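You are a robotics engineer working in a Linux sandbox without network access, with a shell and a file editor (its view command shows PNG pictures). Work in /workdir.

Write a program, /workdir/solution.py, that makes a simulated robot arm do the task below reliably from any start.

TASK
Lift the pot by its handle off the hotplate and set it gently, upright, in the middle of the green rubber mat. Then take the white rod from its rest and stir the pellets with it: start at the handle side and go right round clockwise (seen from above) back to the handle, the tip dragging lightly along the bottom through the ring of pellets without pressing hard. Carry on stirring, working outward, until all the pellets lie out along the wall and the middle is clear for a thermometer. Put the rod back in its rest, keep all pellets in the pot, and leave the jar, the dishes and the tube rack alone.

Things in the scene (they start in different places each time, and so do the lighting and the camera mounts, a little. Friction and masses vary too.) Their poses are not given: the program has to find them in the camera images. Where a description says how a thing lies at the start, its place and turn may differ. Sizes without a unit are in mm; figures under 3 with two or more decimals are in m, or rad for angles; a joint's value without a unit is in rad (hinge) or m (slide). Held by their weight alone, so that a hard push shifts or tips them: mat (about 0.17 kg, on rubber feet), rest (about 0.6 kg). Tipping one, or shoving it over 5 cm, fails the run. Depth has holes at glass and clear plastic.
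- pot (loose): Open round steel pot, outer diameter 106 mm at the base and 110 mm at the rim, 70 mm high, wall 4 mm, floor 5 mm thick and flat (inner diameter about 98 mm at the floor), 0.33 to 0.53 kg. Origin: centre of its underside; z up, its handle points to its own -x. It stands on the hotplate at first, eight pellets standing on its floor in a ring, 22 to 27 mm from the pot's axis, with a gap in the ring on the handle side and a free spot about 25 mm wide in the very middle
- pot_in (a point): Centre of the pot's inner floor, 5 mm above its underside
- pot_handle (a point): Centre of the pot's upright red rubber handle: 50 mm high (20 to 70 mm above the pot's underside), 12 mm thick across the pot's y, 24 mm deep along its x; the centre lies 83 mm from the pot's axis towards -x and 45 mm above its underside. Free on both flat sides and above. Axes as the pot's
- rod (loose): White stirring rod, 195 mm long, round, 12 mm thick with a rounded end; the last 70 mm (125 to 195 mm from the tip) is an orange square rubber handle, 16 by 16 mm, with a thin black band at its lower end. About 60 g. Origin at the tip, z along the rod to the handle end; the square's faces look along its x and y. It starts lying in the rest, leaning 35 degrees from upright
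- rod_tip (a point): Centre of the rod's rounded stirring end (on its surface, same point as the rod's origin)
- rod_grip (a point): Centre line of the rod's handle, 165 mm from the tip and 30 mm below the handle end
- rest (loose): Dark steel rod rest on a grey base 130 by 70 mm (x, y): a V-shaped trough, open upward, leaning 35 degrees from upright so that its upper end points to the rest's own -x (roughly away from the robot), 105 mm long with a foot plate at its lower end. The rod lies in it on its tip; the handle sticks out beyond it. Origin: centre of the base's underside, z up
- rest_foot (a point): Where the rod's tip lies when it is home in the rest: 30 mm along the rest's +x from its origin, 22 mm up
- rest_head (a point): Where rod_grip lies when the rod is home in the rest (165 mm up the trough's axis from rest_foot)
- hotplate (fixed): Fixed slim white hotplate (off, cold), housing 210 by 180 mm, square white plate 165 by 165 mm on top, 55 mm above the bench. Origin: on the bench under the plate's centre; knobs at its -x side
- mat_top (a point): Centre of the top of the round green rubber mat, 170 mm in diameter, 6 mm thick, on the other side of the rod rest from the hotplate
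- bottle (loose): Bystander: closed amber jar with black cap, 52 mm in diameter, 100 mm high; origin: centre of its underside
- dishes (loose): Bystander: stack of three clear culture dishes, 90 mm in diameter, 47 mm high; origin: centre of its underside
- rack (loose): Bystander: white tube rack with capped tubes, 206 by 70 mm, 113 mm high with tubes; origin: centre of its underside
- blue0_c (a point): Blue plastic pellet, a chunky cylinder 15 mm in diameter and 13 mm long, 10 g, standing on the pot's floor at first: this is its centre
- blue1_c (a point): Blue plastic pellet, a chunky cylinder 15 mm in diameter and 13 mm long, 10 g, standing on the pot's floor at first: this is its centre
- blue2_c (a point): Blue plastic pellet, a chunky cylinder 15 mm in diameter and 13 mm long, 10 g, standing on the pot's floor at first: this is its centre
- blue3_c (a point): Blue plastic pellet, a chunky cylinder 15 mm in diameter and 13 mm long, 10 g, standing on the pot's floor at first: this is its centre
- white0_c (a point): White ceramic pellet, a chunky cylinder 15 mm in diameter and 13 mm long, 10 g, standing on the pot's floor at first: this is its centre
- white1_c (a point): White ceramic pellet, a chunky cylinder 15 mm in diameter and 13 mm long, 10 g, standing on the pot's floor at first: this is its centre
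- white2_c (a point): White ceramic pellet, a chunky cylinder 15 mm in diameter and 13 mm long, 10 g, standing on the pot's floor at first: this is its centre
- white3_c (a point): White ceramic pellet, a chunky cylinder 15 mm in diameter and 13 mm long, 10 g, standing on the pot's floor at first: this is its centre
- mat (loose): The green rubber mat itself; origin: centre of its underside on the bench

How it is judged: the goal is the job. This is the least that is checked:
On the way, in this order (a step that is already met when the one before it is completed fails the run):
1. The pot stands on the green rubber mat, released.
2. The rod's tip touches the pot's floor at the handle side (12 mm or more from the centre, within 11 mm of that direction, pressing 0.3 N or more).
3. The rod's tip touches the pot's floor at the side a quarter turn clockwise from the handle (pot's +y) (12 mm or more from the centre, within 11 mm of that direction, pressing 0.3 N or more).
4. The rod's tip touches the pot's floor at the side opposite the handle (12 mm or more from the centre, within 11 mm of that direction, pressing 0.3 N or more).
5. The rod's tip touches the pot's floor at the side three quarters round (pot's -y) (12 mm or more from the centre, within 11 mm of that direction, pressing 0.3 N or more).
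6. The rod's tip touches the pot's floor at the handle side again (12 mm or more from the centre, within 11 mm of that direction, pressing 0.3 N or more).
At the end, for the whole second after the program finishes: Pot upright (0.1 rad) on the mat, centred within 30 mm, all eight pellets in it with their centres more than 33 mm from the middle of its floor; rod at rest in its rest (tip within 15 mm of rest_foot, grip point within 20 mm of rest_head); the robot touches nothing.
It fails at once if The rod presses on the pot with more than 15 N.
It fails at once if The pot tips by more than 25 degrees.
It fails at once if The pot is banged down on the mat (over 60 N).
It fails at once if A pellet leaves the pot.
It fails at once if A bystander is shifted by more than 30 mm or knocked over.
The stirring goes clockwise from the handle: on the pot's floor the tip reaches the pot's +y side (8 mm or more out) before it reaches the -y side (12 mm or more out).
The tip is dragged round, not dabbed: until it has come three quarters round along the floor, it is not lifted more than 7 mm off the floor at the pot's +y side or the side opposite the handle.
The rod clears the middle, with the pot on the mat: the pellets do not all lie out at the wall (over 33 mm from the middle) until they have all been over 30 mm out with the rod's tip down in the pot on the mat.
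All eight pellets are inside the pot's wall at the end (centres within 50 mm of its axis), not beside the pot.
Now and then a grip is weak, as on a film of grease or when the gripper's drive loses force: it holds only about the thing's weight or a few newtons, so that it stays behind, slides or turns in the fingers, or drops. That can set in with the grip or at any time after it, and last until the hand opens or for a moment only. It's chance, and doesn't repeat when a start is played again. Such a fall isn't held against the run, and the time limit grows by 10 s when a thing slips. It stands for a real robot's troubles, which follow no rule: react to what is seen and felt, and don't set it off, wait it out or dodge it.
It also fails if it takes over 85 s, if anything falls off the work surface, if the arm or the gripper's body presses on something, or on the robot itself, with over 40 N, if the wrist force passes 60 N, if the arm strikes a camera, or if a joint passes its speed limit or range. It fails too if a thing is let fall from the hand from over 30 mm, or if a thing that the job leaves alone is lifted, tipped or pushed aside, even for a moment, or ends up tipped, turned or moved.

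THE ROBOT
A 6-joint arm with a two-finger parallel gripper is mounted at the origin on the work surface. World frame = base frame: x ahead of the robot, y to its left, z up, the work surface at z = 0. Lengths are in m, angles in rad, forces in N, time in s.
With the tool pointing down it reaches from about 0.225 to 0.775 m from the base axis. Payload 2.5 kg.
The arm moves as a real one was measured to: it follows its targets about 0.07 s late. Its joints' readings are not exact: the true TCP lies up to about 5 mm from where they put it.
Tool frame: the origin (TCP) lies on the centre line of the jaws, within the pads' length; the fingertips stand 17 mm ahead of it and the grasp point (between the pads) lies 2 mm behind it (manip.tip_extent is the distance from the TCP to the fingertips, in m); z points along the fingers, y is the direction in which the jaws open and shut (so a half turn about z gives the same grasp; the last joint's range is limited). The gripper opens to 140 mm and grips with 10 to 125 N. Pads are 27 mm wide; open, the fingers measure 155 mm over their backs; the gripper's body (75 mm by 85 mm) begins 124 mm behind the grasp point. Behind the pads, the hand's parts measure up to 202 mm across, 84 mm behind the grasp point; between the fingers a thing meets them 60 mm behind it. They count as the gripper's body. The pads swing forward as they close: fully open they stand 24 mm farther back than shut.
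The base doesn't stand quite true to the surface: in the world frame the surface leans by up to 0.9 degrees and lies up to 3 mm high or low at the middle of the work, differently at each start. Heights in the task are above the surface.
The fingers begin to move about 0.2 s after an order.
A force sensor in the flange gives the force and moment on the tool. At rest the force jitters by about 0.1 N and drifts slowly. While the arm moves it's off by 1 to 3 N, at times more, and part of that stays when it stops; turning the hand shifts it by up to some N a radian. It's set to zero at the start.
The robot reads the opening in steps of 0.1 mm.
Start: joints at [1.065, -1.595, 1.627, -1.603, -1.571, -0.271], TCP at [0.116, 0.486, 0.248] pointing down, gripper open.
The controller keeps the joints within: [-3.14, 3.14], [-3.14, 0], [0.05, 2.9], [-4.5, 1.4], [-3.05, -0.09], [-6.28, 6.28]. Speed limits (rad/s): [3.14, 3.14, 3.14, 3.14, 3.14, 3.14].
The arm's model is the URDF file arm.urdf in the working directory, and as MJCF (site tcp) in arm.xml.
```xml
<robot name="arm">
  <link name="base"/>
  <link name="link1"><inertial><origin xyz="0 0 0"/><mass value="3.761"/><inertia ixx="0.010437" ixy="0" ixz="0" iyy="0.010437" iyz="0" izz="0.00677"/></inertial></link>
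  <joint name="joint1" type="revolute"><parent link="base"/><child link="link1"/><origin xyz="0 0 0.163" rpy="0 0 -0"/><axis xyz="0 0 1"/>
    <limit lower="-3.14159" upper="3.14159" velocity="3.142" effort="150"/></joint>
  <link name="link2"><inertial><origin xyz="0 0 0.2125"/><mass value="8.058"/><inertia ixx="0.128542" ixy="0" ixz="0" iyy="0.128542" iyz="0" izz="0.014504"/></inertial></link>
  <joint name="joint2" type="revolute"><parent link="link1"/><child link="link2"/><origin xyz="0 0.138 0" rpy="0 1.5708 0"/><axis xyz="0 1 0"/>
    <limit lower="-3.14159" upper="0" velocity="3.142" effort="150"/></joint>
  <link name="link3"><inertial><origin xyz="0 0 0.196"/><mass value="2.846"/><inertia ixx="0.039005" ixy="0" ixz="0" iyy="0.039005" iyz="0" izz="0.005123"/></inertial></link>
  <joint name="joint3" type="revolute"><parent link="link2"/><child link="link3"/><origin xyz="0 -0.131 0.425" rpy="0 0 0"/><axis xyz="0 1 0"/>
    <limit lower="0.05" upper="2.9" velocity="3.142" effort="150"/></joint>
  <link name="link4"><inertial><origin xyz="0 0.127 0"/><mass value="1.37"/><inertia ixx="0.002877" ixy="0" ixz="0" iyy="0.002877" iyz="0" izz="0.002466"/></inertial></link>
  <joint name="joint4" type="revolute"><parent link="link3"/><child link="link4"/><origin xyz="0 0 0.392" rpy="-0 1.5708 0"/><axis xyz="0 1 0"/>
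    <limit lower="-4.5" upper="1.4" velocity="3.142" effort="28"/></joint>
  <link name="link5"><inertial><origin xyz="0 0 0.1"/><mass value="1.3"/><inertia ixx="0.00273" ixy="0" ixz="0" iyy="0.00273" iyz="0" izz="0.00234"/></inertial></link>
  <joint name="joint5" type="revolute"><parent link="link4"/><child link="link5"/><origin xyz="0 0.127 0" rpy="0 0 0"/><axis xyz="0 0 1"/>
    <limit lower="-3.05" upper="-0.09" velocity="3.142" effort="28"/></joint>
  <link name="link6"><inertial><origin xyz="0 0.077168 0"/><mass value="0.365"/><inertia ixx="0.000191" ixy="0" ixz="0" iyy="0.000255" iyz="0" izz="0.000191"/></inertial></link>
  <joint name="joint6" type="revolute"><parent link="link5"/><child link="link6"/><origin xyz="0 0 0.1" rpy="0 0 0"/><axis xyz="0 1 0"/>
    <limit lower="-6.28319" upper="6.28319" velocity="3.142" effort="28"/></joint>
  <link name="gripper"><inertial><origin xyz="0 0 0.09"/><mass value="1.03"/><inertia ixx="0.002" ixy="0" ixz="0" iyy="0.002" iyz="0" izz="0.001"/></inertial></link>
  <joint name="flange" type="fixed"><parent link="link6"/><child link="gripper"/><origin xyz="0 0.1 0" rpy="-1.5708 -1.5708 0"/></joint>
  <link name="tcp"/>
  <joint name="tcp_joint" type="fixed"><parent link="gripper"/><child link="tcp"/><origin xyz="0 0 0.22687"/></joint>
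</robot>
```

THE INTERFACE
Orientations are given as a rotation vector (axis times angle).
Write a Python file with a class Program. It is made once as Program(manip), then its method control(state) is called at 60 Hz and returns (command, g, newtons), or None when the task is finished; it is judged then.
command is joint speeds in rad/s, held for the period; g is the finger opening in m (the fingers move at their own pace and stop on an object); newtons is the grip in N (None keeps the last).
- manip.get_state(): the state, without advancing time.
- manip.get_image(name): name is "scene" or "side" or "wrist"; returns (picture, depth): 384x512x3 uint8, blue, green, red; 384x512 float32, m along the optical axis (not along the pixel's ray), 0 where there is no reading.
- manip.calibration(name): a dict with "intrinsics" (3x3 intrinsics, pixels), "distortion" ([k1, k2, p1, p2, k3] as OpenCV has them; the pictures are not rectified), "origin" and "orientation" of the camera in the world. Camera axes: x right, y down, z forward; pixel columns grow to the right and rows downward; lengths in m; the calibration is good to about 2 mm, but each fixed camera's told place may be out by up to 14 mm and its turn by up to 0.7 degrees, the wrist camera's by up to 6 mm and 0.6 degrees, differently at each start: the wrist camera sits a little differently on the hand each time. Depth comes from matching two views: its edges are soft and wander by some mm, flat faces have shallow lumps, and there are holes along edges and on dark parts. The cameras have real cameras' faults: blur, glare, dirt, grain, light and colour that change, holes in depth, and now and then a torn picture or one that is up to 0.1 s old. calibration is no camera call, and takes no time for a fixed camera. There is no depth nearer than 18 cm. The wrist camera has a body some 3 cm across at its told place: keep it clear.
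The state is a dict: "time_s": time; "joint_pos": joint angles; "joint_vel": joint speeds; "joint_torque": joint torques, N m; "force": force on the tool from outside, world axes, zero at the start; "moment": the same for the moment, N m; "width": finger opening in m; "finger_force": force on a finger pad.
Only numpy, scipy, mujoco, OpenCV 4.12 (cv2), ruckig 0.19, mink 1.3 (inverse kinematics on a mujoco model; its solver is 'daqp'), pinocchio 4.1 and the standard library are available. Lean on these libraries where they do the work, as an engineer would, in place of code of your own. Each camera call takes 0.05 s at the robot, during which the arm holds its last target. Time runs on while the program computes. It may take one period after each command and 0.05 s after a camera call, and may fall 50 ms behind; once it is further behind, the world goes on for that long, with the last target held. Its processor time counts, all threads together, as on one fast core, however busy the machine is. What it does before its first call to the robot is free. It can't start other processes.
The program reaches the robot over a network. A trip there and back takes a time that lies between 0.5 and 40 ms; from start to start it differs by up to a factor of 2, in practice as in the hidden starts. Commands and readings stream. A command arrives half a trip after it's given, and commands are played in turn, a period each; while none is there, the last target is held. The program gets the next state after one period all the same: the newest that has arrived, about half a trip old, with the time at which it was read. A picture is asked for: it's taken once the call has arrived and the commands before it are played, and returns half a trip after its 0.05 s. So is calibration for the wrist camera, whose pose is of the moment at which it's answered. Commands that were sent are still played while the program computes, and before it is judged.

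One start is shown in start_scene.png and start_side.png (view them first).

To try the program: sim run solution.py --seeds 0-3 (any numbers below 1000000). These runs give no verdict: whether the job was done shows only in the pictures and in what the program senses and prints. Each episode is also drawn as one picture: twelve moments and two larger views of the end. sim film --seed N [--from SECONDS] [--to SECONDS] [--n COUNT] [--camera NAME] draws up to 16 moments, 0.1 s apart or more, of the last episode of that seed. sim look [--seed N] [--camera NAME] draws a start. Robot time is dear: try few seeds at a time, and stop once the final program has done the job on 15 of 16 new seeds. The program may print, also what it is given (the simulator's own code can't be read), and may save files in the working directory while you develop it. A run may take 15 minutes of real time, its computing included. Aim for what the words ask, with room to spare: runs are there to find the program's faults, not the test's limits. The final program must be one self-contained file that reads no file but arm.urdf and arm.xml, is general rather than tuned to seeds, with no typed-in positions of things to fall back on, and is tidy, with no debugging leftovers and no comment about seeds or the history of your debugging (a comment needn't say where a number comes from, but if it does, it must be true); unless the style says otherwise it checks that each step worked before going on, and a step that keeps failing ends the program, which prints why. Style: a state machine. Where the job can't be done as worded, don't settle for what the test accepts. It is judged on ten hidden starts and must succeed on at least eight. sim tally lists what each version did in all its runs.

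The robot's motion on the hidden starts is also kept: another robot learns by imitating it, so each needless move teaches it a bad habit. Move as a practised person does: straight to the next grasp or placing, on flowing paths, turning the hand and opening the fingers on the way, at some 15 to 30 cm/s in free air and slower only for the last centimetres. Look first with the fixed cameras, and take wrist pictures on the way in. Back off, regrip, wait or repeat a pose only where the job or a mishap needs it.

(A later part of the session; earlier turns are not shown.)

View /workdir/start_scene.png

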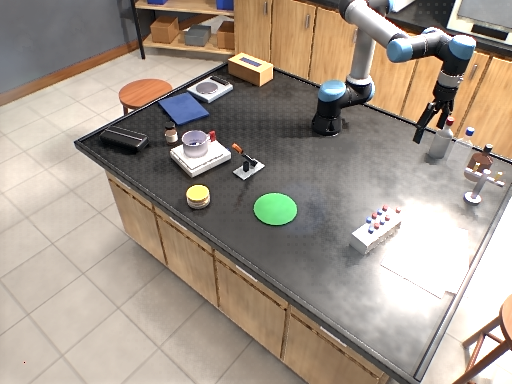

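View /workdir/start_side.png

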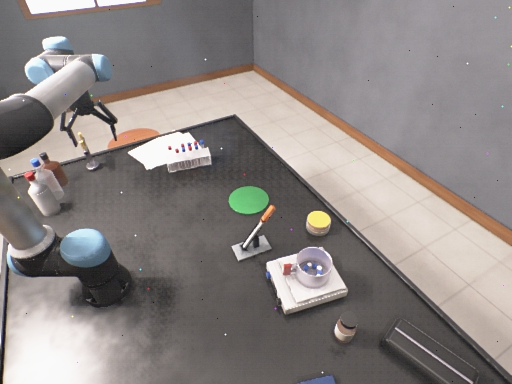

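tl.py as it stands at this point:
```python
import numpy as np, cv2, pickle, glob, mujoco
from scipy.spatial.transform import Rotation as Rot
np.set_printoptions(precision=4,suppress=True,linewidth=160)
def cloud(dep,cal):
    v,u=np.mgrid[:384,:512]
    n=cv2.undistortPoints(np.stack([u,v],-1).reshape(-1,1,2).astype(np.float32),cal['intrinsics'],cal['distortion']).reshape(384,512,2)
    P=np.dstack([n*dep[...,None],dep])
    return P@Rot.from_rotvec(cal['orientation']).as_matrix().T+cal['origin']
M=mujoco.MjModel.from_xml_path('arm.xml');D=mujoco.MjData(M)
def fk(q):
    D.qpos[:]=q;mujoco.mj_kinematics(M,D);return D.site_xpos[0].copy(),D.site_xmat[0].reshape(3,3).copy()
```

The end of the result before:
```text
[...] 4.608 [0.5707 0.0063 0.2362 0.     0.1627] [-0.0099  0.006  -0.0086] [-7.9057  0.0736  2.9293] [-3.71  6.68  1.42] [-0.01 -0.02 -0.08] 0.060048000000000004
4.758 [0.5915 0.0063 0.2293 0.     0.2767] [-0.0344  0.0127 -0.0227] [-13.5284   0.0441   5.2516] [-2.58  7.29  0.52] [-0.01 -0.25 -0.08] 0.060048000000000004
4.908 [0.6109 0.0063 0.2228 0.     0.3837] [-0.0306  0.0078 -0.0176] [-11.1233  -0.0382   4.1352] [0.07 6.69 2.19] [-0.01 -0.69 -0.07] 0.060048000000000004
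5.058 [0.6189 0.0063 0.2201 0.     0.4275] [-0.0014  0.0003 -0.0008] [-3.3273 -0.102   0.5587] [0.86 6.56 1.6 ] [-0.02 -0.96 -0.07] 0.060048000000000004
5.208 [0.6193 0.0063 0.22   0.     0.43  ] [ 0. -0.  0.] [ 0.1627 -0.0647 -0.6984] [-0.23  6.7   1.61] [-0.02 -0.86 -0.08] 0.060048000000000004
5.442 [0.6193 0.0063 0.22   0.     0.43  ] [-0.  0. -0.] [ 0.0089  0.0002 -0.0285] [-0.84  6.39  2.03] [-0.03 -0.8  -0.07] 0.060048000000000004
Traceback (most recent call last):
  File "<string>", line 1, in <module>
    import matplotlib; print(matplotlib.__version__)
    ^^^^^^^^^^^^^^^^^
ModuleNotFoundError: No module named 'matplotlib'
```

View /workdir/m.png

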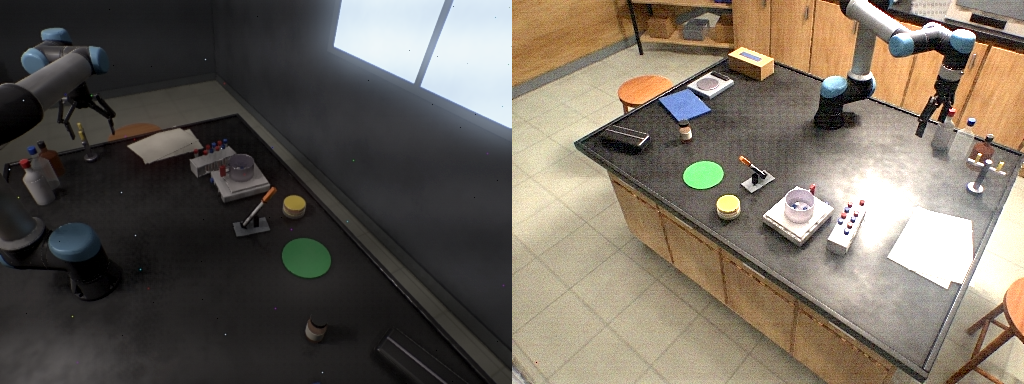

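```bash
cd /workdir; cat > vis.py <<'E'

# ---------------------------------------------------------------- vision

class View:
    """One picture with its camera pose."""

    _rays = {}

    def __init__(self, name, picture, depth, calibration, origin, rotation):
        self.K, self.distortion = calibration["intrinsics"], calibration["distortion"]
        self.origin, self.rotation, self.depth = origin, rotation, depth
        self.bgr = cv2.GaussianBlur(picture.astype(np.float32), (0, 0), 0.7)
        if name not in self._rays:
            pixels = np.mgrid[:depth.shape[0], :depth.shape[1]][::-1].reshape(2, -1).T
            flat = cv2.undistortPoints(pixels[:, None].astype(np.float32), self.K, self.distortion)
            self._rays[name] = np.dstack([flat.reshape(*depth.shape, 2), np.ones_like(depth)])
        self.rays = cv2.transform(self._rays[name], rotation)
        self.points = self.rays * depth[..., None] + origin.astype(np.float32)
        self.points[depth == 0] = np.nan

    def project(self, points):
        local = (np.reshape(points, (-1, 3)) - self.origin) @ self.rotation
        pixels = cv2.projectPoints(local, np.zeros(3), np.zeros(3), self.K, self.distortion)[0]
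        return pixels.reshape(*np.shape(points)[:-1], 2)

    def near(self, centre, radius):
        offset = self.points[..., :2] - np.float32(centre[:2])
        return offset[..., 0] ** 2 + offset[..., 1] ** 2 < radius ** 2

    def tint(self, colour):
        """How strongly each pixel shows a colour, whatever the exposure: about 0 on grey, up to 1."""
        b, g, r = cv2.split(self.bgr)
        excess = {"green": lambda: g - np.maximum(r, b),
                  "red": lambda: r - np.maximum(g, b) - np.abs(g - b),
                  "orange": lambda: np.minimum(r - g, 2 * (g - b)) + 0.5 * np.minimum(r - b, 2 * (r - g))}[colour]()
        return excess / (np.maximum(np.maximum(r, g), b) + 20)


def sample(image, pixels):
    pixels = np.asarray(pixels, np.float32)
    return cv2.remap(image, pixels, None, cv2.INTER_LINEAR, borderMode=cv2.BORDER_REPLICATE)


def ring(radius, angles, z=0.0):
    return np.stack([radius * np.cos(angles), radius * np.sin(angles), np.full_like(angles, z)], -1)


def fit_circle(points, centre, radius, scale):
    fit = least_squares(lambda c: np.linalg.norm(points[:, :2] - c, axis=1) - radius,
                        centre[:2], loss="cauchy", f_scale=scale, x_scale=0.01, max_nfev=15)
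    return fit.x, np.abs(fit.fun) < 2 * scale


def fit_plane(points, level):
    """Coefficients of z = a x + b y + c for the points lying about a level."""
    design = np.c_[points[:, :2], np.ones(len(points))]
    plane = np.array([0.0, 0.0, level])
    for band in (0.02, 0.012, 0.007, 0.005):
        close = np.abs(points[:, 2] - design @ plane) < band
        plane = np.linalg.lstsq(design[close], points[close, 2], rcond=None)[0]
    return plane


def find_edges(image, pixels, normals, reach):
    """Offsets along the normals to the steepest fall of the image (any change, if in colour), and its size."""
    steps = np.arange(-reach, reach + 0.1, 0.5)
    profile = sample(image, pixels[:, None] + steps[:, None] * normals[:, None])
    fall = -ndimage.gaussian_filter1d(profile, 1.5, axis=1, order=1, mode="nearest")
    if fall.ndim == 3:
        fall = np.linalg.norm(fall, axis=2)
    best = fall[:, 1:-1].argmax(1) + 1
    before, peak, after = (fall[np.arange(len(fall)), best + k] for k in (-1, 0, 1))
    shift = np.clip((before - after) / np.minimum(2 * (before + after - 2 * peak), -1e-9), -0.5, 0.5)
    return steps[best] + 0.5 * shift, np.maximum(peak, 0)


def fit_outline(view, outline, place, guess, spread, reaches):
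    """Fit a model to the edges of a picture.

    outline(params) lists (image, model points, model directions leading out of the shape, tangents);
    place(params, model points) puts them in the world; spread is how far each parameter may be off.
    Returns the parameters and the share of the outline that was found in place.
    """
    guess, spread = np.array(guess, float), np.array(spread, float)
    params = guess
    for reach in reaches:
        parts = []
        for image, points, outward, along in outline(params):
            pixels, out, ahead = (view.project(place(params, points + 1e-3 * d)) for d in (0, outward, along))
            normals = (ahead - pixels)[:, ::-1] * [1, -1]
            normals *= (np.sign(np.sum(normals * (out - pixels), 1)) / np.linalg.norm(normals, axis=1))[:, None]
            offsets, sizes = find_edges(image, pixels, normals, reach)
            weights = np.minimum(sizes / (np.percentile(sizes, 70) + 1e-9), 1)
            parts.append((points, pixels + offsets[:, None] * normals, normals, weights))
        points, found, normals, weights = map(np.concatenate, zip(*parts))

        def misfit(p):
            return np.sum((view.project(place(p, points)) - found) * normals, 1)

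        params = least_squares(lambda p: np.r_[weights * misfit(p), (p - guess) / spread], params, x_scale=spread,
                               loss="cauchy", f_scale=0.2 * reach, max_nfev=5).x
    return params, np.mean((np.abs(misfit(params)) < 1.2) & (weights > 0.25))


def segment(image, start, end, outward, count):
    start, end = np.array(start), np.array(end)
    along = (end - start) / np.linalg.norm(end - start)
    return image, np.linspace(start, end, count), np.tile(outward, (count, 1)), np.tile(along, (count, 1))


def finger_offset(view):
    """Where the open fingers appear, relative to where they are, in a view given in the tool frame."""
    near = ndimage.binary_opening(view.depth < 0.26, iterations=2).astype(np.float32)
    x, z, y = PAD_WIDTH / 2 + DEPTH_HALO, OPEN_TIP_Z + DEPTH_HALO, FULL_OPENING / 2 - DEPTH_HALO
    edges = []
    for s in (-1, 1):
        edges += [segment(near, [-0.010, s * y, z], [0.010, s * y, z], [0, -s, 0], 12),
                  segment(near, [-x, s * y, z - 0.005], [-x, s * y, z - 0.035], [-1, 0, 0], 12),
                  segment(near, [x, s * (y + 0.008), z - 0.008], [x, s * (y + 0.008), z - 0.035], [1, 0, 0], 12)]
    return fit_outline(view, lambda p: edges, lambda p, points: points + p, np.zeros(3), [0.005] * 3, (14, 6, 3))


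def survey(view):
    """Rough places of the mat, the pot and the rod's handle from a fixed camera; those not seen are left out."""
    x, y = view.points[..., 0], view.points[..., 1]
    area = (x > WORK_X[0]) & (x < WORK_X[1]) & (np.abs(y) < WORK_Y)
    bench = view.points[area][::7].astype(float)
    plane = fit_plane(bench, np.median(bench[:, 2]))
    # The bench is known to lie at z = 0, which takes out the scale error of the depth.
    scale = view.origin[2] / (view.origin[2] - plane @ [np.mean(WORK_X), 0, 1])
    points = view.points[area].astype(float)
    height = scale * (points[:, 2] - points[:, :2] @ plane[:2] - plane[2])
    xy = (view.origin + scale * (points - view.origin))[:, :2]
    cell = 0.005
    corner = np.array([WORK_X[0], -WORK_Y])
    bins = [np.arange(*WORK_X, cell), np.arange(-WORK_Y, WORK_Y, cell)]

    def cover(chosen, inner, outer):
        """For each cell, the share of a ring around it that the chosen points cover."""
        grid = (np.histogram2d(*xy[chosen].T, bins)[0] > 0).astype(np.float32)
        span = np.arange(-int(outer / cell), int(outer / cell) + 1) * cell
        distance = np.hypot(span, span[:, None])
        kernel = ((distance >= inner) & (distance <= outer)).astype(np.float32)
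        return cv2.filter2D(grid, -1, kernel / kernel.sum(), borderType=cv2.BORDER_CONSTANT)

    def peak(score):
        return corner + cell * (np.array(np.unravel_index(score.argmax(), score.shape)) + 0.5), score.max()

    seen = {}
    green = view.tint("green")
    centre, score = peak(cover((green[area] > 0.1) & (height < 0.025), 0, MAT_RADIUS))
    if score > 0.15:
        angles = np.linspace(0, 2 * np.pi, 60, endpoint=False)
        edge = [(green, ring(MAT_RADIUS, angles), ring(1, angles), ring(1, angles + np.pi / 2))]
        centre, share = fit_outline(view, lambda p: edge, lambda p, points: points + [*p, MAT_HEIGHT],
                                    centre, [0.03] * 2, (8, 3))
        if share > 0.4:
            seen["mat"] = centre

    tall = (height > PLATE_HEIGHT + 0.035) & (height < PLATE_HEIGHT + POT_HEIGHT + 0.012)
    plate = np.abs(height - PLATE_HEIGHT + 0.005) < 0.015
    centre, score = peak(np.sqrt(np.maximum(cover(tall, 0.04, 0.06) - cover(tall, 0.07, 0.1), 0)
                                 * np.maximum(cover(plate, 0.065, 0.09), 0)))
    if score > 0.15:
        wall = tall & (np.linalg.norm(xy - centre, axis=1) < 0.07)
        seen["pot"] = fit_circle(xy[wall], centre, POT_RADIUS - 0.003, 0.004)[0]
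        angles = np.radians(np.arange(0, 360, 3.0))
        red = view.tint("red")
        spots = [view.project(ring(-HANDLE_REACH, angles, PLATE_HEIGHT + z) + [*seen["pot"], 0]) for z in (0.035, 0.045, 0.06)]
        seen["pot_heading"] = heading(angles[ndimage.gaussian_filter1d(sample(red, spots).sum(0), 2, mode="wrap").argmax()])[:2]

    handle = (height > 0.125) & (height < 0.2) & (view.tint("orange")[area] > 0.15)
    if handle.sum() >= 8:
        centre = peak(cover(handle, 0, 0.03))[0]
        seen["rod"] = np.median(xy[handle & (np.linalg.norm(xy - centre, axis=1) < 0.04)], axis=0)
    return seen


def find_rim(view, guess):
    """Centre of the pot's underside, from its rim, refined from a guess good to a few mm; and the fit's quality."""
    angles = np.linspace(0, 2 * np.pi, 90, endpoint=False)
    rim = [(view.bgr, ring(POT_RADIUS, angles, POT_HEIGHT), ring(1, angles), ring(1, angles + np.pi / 2))]
    return fit_outline(view, lambda p: rim, lambda p, points: points + p, guess, [0.01, 0.01, 0.002], (5, 3))


def find_pot(view, guess):
    """Centre of the underside and yaw of the pot standing near a guess, or None."""
    around = view.points[view.near(guess, 0.11)].astype(float)
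    rise = around[:, 2] - guess[2]
    wall = around[(rise > POT_HEIGHT - 0.025) & (rise < POT_HEIGHT + 0.015)]
    if len(wall) < 300:
        return None
    centre = np.median(wall, axis=0)
    for scale in (0.012, 0.003):
        centre, on_wall = fit_circle(wall[::3], centre, POT_RADIUS - 0.003, scale)
    floor = around[np.linalg.norm(around[:, :2] - centre, axis=1) < 0.036, 2]
    if on_wall.mean() < 0.4 or len(floor) < 200:
        return None
    centre, share = find_rim(view, np.r_[centre, np.percentile(floor, 30) - POT_FLOOR])
    on_top = view.origin + view.rays * ((centre[2] + POT_HEIGHT - view.origin[2]) / view.rays[..., 2:]) - centre
    red = np.where(np.abs(np.hypot(on_top[..., 0], on_top[..., 1]) - HANDLE_REACH) < 0.012, view.tint("red"), 0)
    level = max(0.5 * np.sort(red[red > 0.05])[-30:].min(initial=1), 0.08)
    labels, count = ndimage.label(red > level)
    if share < 0.4 or count == 0:
        return None
    spot = on_top[labels == 1 + np.bincount(labels.ravel())[1:].argmax()]
    if len(spot) < 60:
        return None
    middle = spot.mean(0)
    return centre, np.arctan2(-middle[1], -middle[0])


def rod_rotation(yaw, lean):
    """The rod's axes when its handle leans from upright towards a heading."""
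    return Rotation.from_euler("ZY", [yaw, lean]).as_matrix()


def fit_rod(view, guess, spread, reaches):
    """Refine (x, y, z of rod_grip, yaw, lean) from the outlines of the orange handle and the white shaft."""
    orange, white = view.tint("orange"), view.bgr.min(2)
    half = HANDLE_SIDE / 2
    corners = np.array([[x, y, z] for x in (-half, half) for y in (-half, half) for z in HANDLE_SPAN])

    def place(p, points):
        return (points - GRIP_FROM_TIP * UP) @ rod_rotation(*p[3:]).T + p[:3]

    def outline(p):
        hull = corners[cv2.convexHull(view.project(place(p, corners)).astype(np.float32), returnPoints=False)[:, 0]]
        edges = [segment(orange, 0.85 * a + 0.15 * b, 0.15 * a + 0.85 * b, unit((a + b) / 2 - corners.mean(0)),
                         4 + int(120 * np.linalg.norm(a - b))) for a, b in zip(hull, np.roll(hull, 1, 0))]
        side = unit(np.cross(UP, (view.origin - p[:3]) @ rod_rotation(*p[3:])))
        return edges + [segment(white, s * ROD_RADIUS * side + 0.01 * UP, s * ROD_RADIUS * side + 0.105 * UP, s * side, 16)
                        for s in (-1, 1)]

    return fit_outline(view, outline, place, guess, spread, reaches)


def find_rod(view, guess, radius):
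    """(x, y, z of rod_grip, yaw, lean) of the rod however it lies, its handle near a guess; or None."""
    orange = view.tint("orange")
    labels, count = ndimage.label(ndimage.binary_opening(orange > 0.22))
    best, best_share = None, 0.5
    for label in np.argsort(-np.bincount(labels.ravel())[1:])[:3] + 1:
        blob = labels == label
        points = view.points[blob & (orange > 0.5 * np.percentile(orange[blob], 80)) & (view.depth > 0)].astype(float)
        if len(points) < 60:
            continue
        middle = np.median(points, axis=0)
        points = points[np.linalg.norm(points - middle, axis=1) < 0.05]
        if len(points) < 60 or np.linalg.norm(middle[:2] - guess[:2]) > radius:
            continue
        middle = points.mean(0) + 0.007 * unit(middle - view.origin)
        # Of all directions, the shaft lies along the one that is white and at the right depth.
        yaws, leans = (a.ravel() for a in np.meshgrid(np.radians(np.arange(-180, 180, 4.0)), np.radians(np.arange(15, 100, 5.0))))
        axes = Rotation.from_euler("ZY", np.c_[yaws, leans]).apply(UP)
        shaft = middle - axes[:, None] * np.linspace(0.05, 0.145, 10)[:, None]
        pixels = view.project(shaft)
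        white = sample(view.bgr.min(2), pixels)
        gap = sample(cv2.medianBlur(view.depth, 3), pixels) - (shaft - view.origin) @ view.rotation[:, 2]
        slim = np.abs((points[::5] - middle) @ axes.T).mean(0)
        pick = np.argmax((white * np.exp(-(gap / 0.02) ** 2)).mean(1) * slim)
        rod, share = fit_rod(view, np.r_[middle + 0.004 * axes[pick], yaws[pick], leans[pick]],
                             [0.01, 0.01, 0.002, 0.2, 0.04], (8, 4, 3))
        if share > best_share:
            best, best_share = rod, share
    return best
E
cat > consts.py <<'E'
def unit(v): return v/np.linalg.norm(v)
PAD_WIDTH=.027; DEPTH_HALO=.001; OPEN_TIP_Z=-.007; FULL_OPENING=.14
WORK_X=(.3,.8); WORK_Y=.52; MAT_RADIUS=.085; MAT_HEIGHT=.006; PLATE_HEIGHT=.055; POT_HEIGHT=.07; POT_RADIUS=.055; POT_FLOOR=.005; HANDLE_REACH=.083
HANDLE_SIDE=.016; HANDLE_SPAN=(.128,.195); GRIP_FROM_TIP=.165; ROD_RADIUS=.006
E
cat > a5.py <<'E'
from tl import fk
import pickle,glob,time,numpy as np
exec(open('base.py').read()+open('consts.py').read()+open('vis.py').read())
tiles=[]
for f in sorted(glob.glob('data/p[01]_*')):
    d=pickle.load(open(f,'rb'));print(f)
    if 'p0' in f:
        d={n:(*d[n][0],d[n+'_cal'],d['state']) for n in('scene','side','wrist')}
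    def V(k,n,off=np.zeros(3),tool=False):
        im,dep,cal,st=d[k];R=Rotation.from_rotvec(cal['orientation']).as_matrix();o=cal['origin']
        if n=='wrist':
            p,Rt=fk(st['joint_pos']);o=o-Rt@off
            if tool:o,R=Rt.T@(o-p),Rt.T@R
        return View(n,im,dep,cal,o,R)
    for n in('scene','side'):
        t=time.process_time();s=survey(V(n,n));print('  ',n,s,round(time.process_time()-t,3))
    t=time.process_time();off,sh=finger_offset(V('wrist','wrist',tool=True));print('   off',off*1e3,sh,round(time.process_time()-t,3))
    if 'pot' in d:
        for k in('pot','pot2'):
            t=time.process_time();v=V(k,'wrist',off);r=find_pot(v,np.r_[s['pot'],.055]);print('   pot',r,round(time.process_time()-t,3))
        im=cv2.resize(d[k][0],None,fx=3,fy=3,interpolation=cv2.INTER_CUBIC)
        a=np.linspace(0,6.28,40)
        for u in v.project(np.r_[ring(.055,a,.07)+r[0],[r[0]+.07*UP-x*heading(r[1]) for x in(.071,.083,.095)]]): cv2.circle(im,tuple(np.round(u*3+1).astype(int)),1,(0,255,0),-1)
        row=[im[60:660,560:1060]]
        for k in('rod','rod2'):
            t=time.process_time();v=V(k,'wrist',off);r=find_rod(v,s['rod'],.06);print('   rod',r,round(time.process_time()-t,3))
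        B=v.points[v.near(r,.15)].astype(float);pl=fit_plane(B,np.median(B[:,2]));print('   bench',pl,pl@[*r[:2],1],'grip h',r[2]-pl@[*r[:2],1])
        print('   rod@35',fit_rod(v,np.r_[r[:2],pl@[*r[:2],1]+.1572,r[3],np.radians(35)],[.01,.01,.001,.2,.003],(4,3)))
        im=cv2.resize(d[k][0],None,fx=3,fy=3,interpolation=cv2.INTER_CUBIC)
        C=np.array([[x,y,z] for x in(-.008,.008) for y in(-.008,.008) for z in HANDLE_SPAN]+[[0,0,0],[0,0,.05]])
        for u in v.project((C-.165*UP)@rod_rotation(*r[3:]).T+r[:3]): cv2.circle(im,tuple(np.round(u*3+1).astype(int)),1,(0,255,0),-1)
        row.append(im[200:800,680:940]);tiles.append(np.hstack(row))
cv2.imwrite('m.png',np.vstack([np.hstack(tiles[:2]),np.hstack(tiles[2:4])]))
E
python a5.py
```

View /workdir/m.png

```text
data/p0_1799214095222087243.pkl
   scene {'mat': array([ 0.5847, -0.0848]), 'pot': array([0.5554, 0.3442]), 'pot_heading': array([ 0.9511, -0.309 ])} 0.047
   side {'mat': array([ 0.5862, -0.1112]), 'pot': array([0.5673, 0.3348]), 'pot_heading': array([ 0.9135, -0.4067]), 'rod': array([0.6064, 0.1205])} 0.043
   off [-3.7224  0.9914 -0.0484] 0.7361111111111112 0.037
data/p0_1799214095281224939.pkl
   scene {'mat': array([ 0.5955, -0.1015]), 'pot': array([0.5837, 0.3235]), 'pot_heading': array([ 0.891, -0.454]), 'rod': array([0.6117, 0.1142])} 0.024
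   side {'mat': array([ 0.6058, -0.1169]), 'pot': array([0.5966, 0.3142]), 'pot_heading': array([ 0.8387, -0.5446]), 'rod': array([0.633 , 0.1227])} 0.025
   off [-2.5044  1.6373 -5.4316] 0.6805555555555556 0.02
data/p0_1799214095315152197.pkl
   scene {'mat': array([0.5811, 0.3561]), 'pot': array([ 0.5629, -0.1462]), 'pot_heading': array([0.9511, 0.309 ]), 'rod': array([0.5493, 0.0955])} 0.023
   side {'mat': array([0.5545, 0.3315]), 'pot': array([ 0.5458, -0.1625]), 'pot_heading': array([0.9511, 0.309 ]), 'rod': array([0.5449, 0.0869])} 0.025
   off [-1.7606 -4.1539 -3.4991] 0.6666666666666666 0.019
data/p0_1799214095325216937.pkl
   scene {'mat': array([0.5761, 0.3354]), 'pot': array([ 0.5769, -0.1177]), 'pot_heading': array([ 0.9781, -0.2079])} 0.024
   side {'mat': array([0.5615, 0.3125]), 'pot': array([ 0.5643, -0.1295]), 'pot_heading': array([ 0.9781, -0.2079]), 'rod': array([0.5771, 0.102 ])} 0.028
   off [ 0.1167 -0.0977 -3.7877] 0.7083333333333334 0.019
data/p0_1799214099999629198.pkl
   scene {'mat': array([0.562 , 0.3124]), 'pot': array([ 0.506 , -0.1862]), 'pot_heading': array([ 0.9945, -0.1045])} 0.025
   side {'mat': array([0.5539, 0.3279]), 'pot': array([ 0.503 , -0.1637]), 'pot_heading': array([ 0.9986, -0.0523]), 'rod': array([0.5846, 0.0842])} 0.024
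   off [4.5625 1.3985 1.4608] 0.7638888888888888 0.018
data/p0_1799214100117927811.pkl
   scene {'mat': array([ 0.4956, -0.3556]), 'pot': array([0.5178, 0.113 ]), 'pot_heading': array([ 0.9781, -0.2079]), 'rod': array([ 0.4761, -0.1192])} 0.025
   side {'mat': array([ 0.501 , -0.3497]), 'pot': array([0.5313, 0.1223]), 'pot_heading': array([ 0.9945, -0.1045]), 'rod': array([ 0.5166, -0.0929])} 0.024
   off [1.7149 0.6834 1.4089] 0.7222222222222222 0.018
data/p1_1799214270764998120.pkl
   scene {'pot': array([0.5974, 0.2976]), 'pot_heading': array([0.9659, 0.2588])} 0.018
   side {'mat': array([ 0.6093, -0.222 ]), 'pot': array([0.5729, 0.2877]), 'pot_heading': array([0.9135, 0.4067]), 'rod': array([0.5975, 0.0037])} 0.024
   off [-1.04   -1.5046 -1.8306] 0.6944444444444444 0.018
   pot (array([0.5807, 0.3036, 0.0425]), np.float64(0.3548233347960461)) 0.027
   pot (array([0.582 , 0.3042, 0.0426]), np.float64(0.35649060088698775)) 0.028
   rod [ 0.6063  0.0158  0.1659 -0.1255  0.5882] 0.08
   rod [ 0.6063  0.0158  0.1656 -0.125   0.5936] 0.096
   bench [-0.0048 -0.0076  0.0051] 0.0021054308166940706 grip h 0.16348047313229114
   rod@35 (array([ 0.6049,  0.016 ,  0.1593, -0.1253,  0.6105]), np.float64(1.0))
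data/p1_1799214271450285439.pkl
   scene {'mat': array([0.5515, 0.3044]), 'pot': array([ 0.5418, -0.1283]), 'pot_heading': array([ 0.9986, -0.0523]), 'rod': array([0.5181, 0.063 ])} 0.057
   side {'mat': array([0.5317, 0.3011]), 'pot': array([ 0.5295, -0.1397]), 'pot_heading': array([1., 0.]), 'rod': array([0.518 , 0.0608])} 0.026
   off [ 0.2969  2.6712 -4.0385] 0.75 0.019
   pot (array([ 0.5434, -0.1502,  0.0344]), np.float64(0.01641593928577173)) 0.026
   pot (array([ 0.5446, -0.1495,  0.042 ]), np.float64(0.018261569066351152)) 0.023
   rod [ 0.5309  0.0517  0.1502 -0.2057  0.6055] 0.074
   rod [ 0.5327  0.0528  0.16   -0.1888  0.5788] 0.09
   bench [-0.0007 -0.0075  0.0015] 0.0007323950353990426 grip h 0.15929600524843188
   rod@35 (array([ 0.5317,  0.0527,  0.1576, -0.2046,  0.6107]), np.float64(0.9342105263157895))
data/p1_1799214271833034416.pkl
   scene {'mat': array([0.6059, 0.2215]), 'pot': array([ 0.573 , -0.2509]), 'pot_heading': array([ 0.9511, -0.309 ])} 0.041
   side {'mat': array([0.605 , 0.2141]), 'pot': array([ 0.5927, -0.2512]), 'pot_heading': array([ 0.9659, -0.2588]), 'rod': array([ 0.6118, -0.0545])} 0.04
   off [-0.1773 -0.8014 -2.5091] 0.7916666666666666 0.017
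   pot (array([ 0.5973, -0.2634,  0.0389]), np.float64(-0.28958715738863267)) 0.024
   pot (array([ 0.5973, -0.2637,  0.0395]), np.float64(-0.29252453000604794)) 0.024
   rod [ 0.6174 -0.0665  0.1481 -0.1115  0.6258] 0.081
   rod [ 0.6216 -0.0658  0.1666 -0.0978  0.6112] 0.1
   bench [0.0034 0.0091 0.0012] 0.002712905668488949 grip h 0.16386692026736674
   rod@35 (array([ 0.6183, -0.0662,  0.153 , -0.107 ,  0.611 ]), np.float64(0.881578947368421))
data/p1_1799214274346231416.pkl
   scene {'mat': array([ 0.509 , -0.2632]), 'pot': array([0.5321, 0.1879]), 'pot_heading': array([ 0.9336, -0.3584])} 0.039
   side {'mat': array([ 0.4863, -0.2803]), 'pot': array([0.5228, 0.1906]), 'pot_heading': array([ 0.9135, -0.4067]), 'rod': array([ 0.5326, -0.0055])} 0.024
   off [-2.6492 -3.9675 -0.1541] 0.7638888888888888 0.018
   pot (array([0.5303, 0.1672, 0.055 ]), np.float64(-0.3242125426043655)) 0.027
   pot (array([0.5304, 0.1671, 0.0551]), np.float64(-0.325136758715003)) 0.024
   rod [ 0.5427 -0.0278  0.1638  0.013   0.5641] 0.164
   rod [ 0.5436 -0.028   0.1651  0.0017  0.6282] 0.169
   bench [-0.0069  0.0103  0.0069] 0.002896272279521094 grip h 0.1622324007579494
   rod@35 (array([ 0.5406, -0.0282,  0.1599,  0.0024,  0.6106]), np.float64(0.9078947368421053))
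data/p1_1799214281569852566.pkl
   scene {'mat': array([ 0.6159, -0.2937]), 'pot': array([0.6071, 0.1522]), 'pot_heading': array([ 0.9986, -0.0523])} 0.021
   side {'mat': array([ 0.6164, -0.2828]), 'pot': array([0.6177, 0.1736]), 'pot_heading': array([1., 0.]), 'rod': array([ 0.6701, -0.0669])} 0.023
   off [-4.2563  2.3945 -0.0311] 0.7361111111111112 0.017
   pot (array([0.6154, 0.1657, 0.0419]), np.float64(0.015484600085666775)) 0.023
   pot (array([0.6155, 0.1657, 0.0418]), np.float64(0.014954335520047417)) 0.024
   rod [ 0.6631 -0.0781  0.1645  0.0824  0.5829] 0.072
   rod [ 0.6637 -0.0783  0.1637  0.0803  0.6105] 0.095
   bench [ 0.0067 -0.016  -0.0053] 0.00041650686787983275 grip h 0.16332901148625667
   rod@35 (array([ 0.6609, -0.0785,  0.1578,  0.0804,  0.6106]), np.float64(0.9078947368421053))
```

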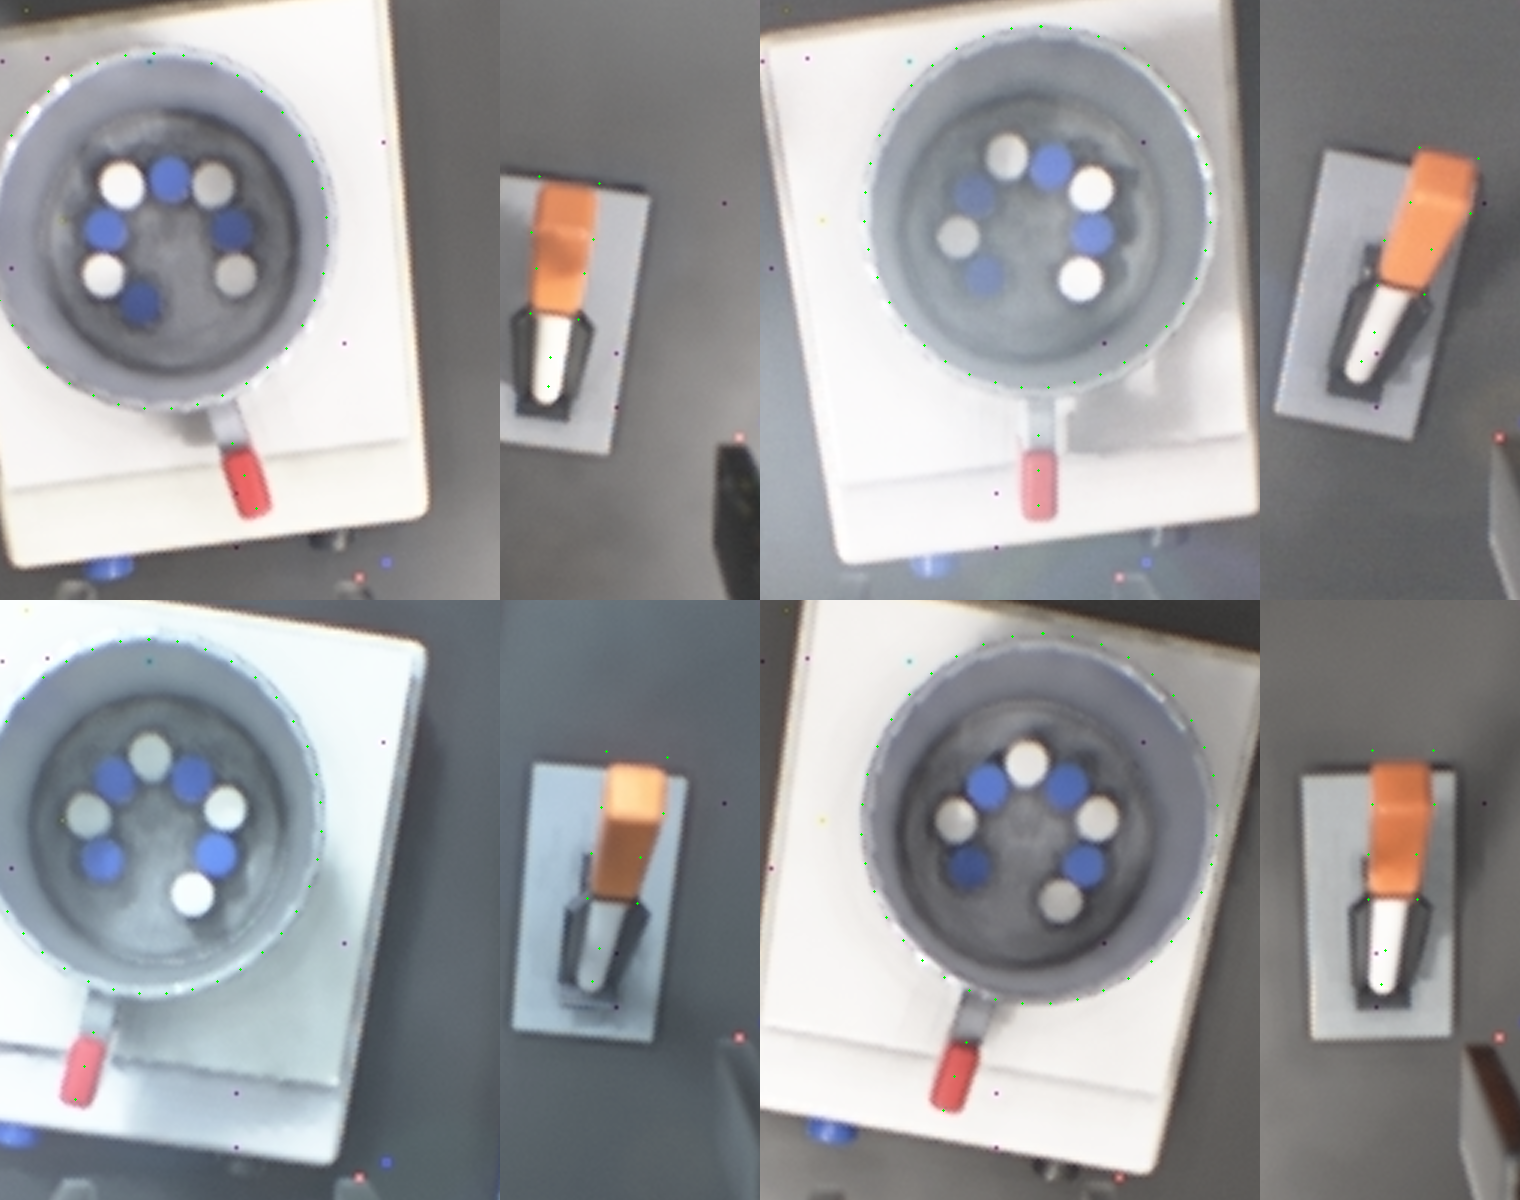

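```bash
cd /workdir; cat > a6.py <<'E'
from tl import fk
import pickle,glob,time,numpy as np
exec(open('base.py').read()+open('consts.py').read()+open('vis.py').read())
res=[]
for f in sorted(glob.glob('data/p[01]_*')):
    d=pickle.load(open(f,'rb'))
    if 'p0' in f: d={n:(*d[n][0],d[n+'_cal'],d['state']) for n in('scene','side','wrist')}
    im,dep,cal,st=d['wrist'];R=Rotation.from_rotvec(cal['orientation']).as_matrix();o=cal['origin'];p,Rt=fk(st['joint_pos'])
    v=View('wrist',im,dep,cal,Rt.T@(o-p),Rt.T@R);off,_=finger_offset(v)
    near = ndimage.binary_opening(v.depth < 0.26, iterations=2).astype(np.float32);g=v.bgr
    r=[]
    for s in(-1,1):
      for a,b,o in [([-.01,s*.07,-.007],[.01,s*.07,-.007],[0,-s,0]),([-.0135,s*.07,-.012],[-.0135,s*.07,-.04],[-1,0,0]),([.0135,s*.077,-.015],[.0135,s*.077,-.04],[1,0,0])]:
        _,P,O,A=segment(near,a,b,o,12);px=v.project(P+off);n=(v.project(P+off+1e-3*A)-px)[:,::-1]*[1,-1];n*=(np.sign(np.sum(n*(v.project(P+off+1e-3*O)-px),1))/np.linalg.norm(n,axis=1))[:,None]
        r+=[np.median(find_edges(near,px,n,6)[0]),np.median(find_edges(g,px,n,5)[0])]
    res.append(r)
print(np.round(res,1));print(np.median(res,0))
d=pickle.load(open(sorted(glob.glob('data/p1_*'))[0],'rb'));cv2.imwrite('m.png',np.hstack([d['scene'][0],cv2.applyColorMap((d['scene'][1]*80).clip(0,255).astype(np.uint8),cv2.COLORMAP_TURBO)]))
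E
python a6.py
```

View /workdir/m.png

```text
[[ 2.7 -1.3  2.1 -2.4  1.9 -2.8  1.3 -0.2  2.2  0.5  0.1 -0.3]
 [ 1.3  1.   2.   0.5 -0.4 -4.   3.4  2.7  2.1 -3.2  1.5 -1.4]
 [ 1.4  0.9  1.6  0.6  0.3 -3.5  1.8  0.7  1.3 -0.4  1.1 -0.7]
 [ 2.3 -1.3  1.  -2.5  0.3 -3.7  2.2  0.2  0.7 -0.8  1.  -2.7]
 [ 2.5  0.3  0.7 -0.5  1.1 -3.3  1.8  0.5  2.1  0.6  1.2 -3.4]
 [ 1.6 -0.1  1.9 -0.4  0.9 -1.1  2.9  0.5  0.9 -2.1  0.8 -1.7]
 [ 2.4 -0.2  0.7 -1.7  0.9 -0.1  0.2  0.2  1.6  1.1  0.7 -1.3]
 [ 2.3  0.9  1.6 -0.4  0.5 -3.4  1.8  1.9  1.6  0.5 -0.3 -1.1]
 [ 1.4 -2.   1.4 -0.7  0.1 -0.1  2.1  0.9  1.8  0.1  0.8 -3.2]
 [ 1.6  0.9  2.   0.5 -0.  -3.5  2.7  1.   1.9 -0.6  1.3 -0.8]
 [ 2.6  0.6  1.8 -0.4  1.2 -0.8  1.1 -2.1  2.7 -1.9  1.1 -3.5]]
[ 2.2572  0.286   1.6241 -0.4402  0.5014 -3.2939  1.8075  0.4722  1.8336 -0.385   0.9839 -1.4237]
```

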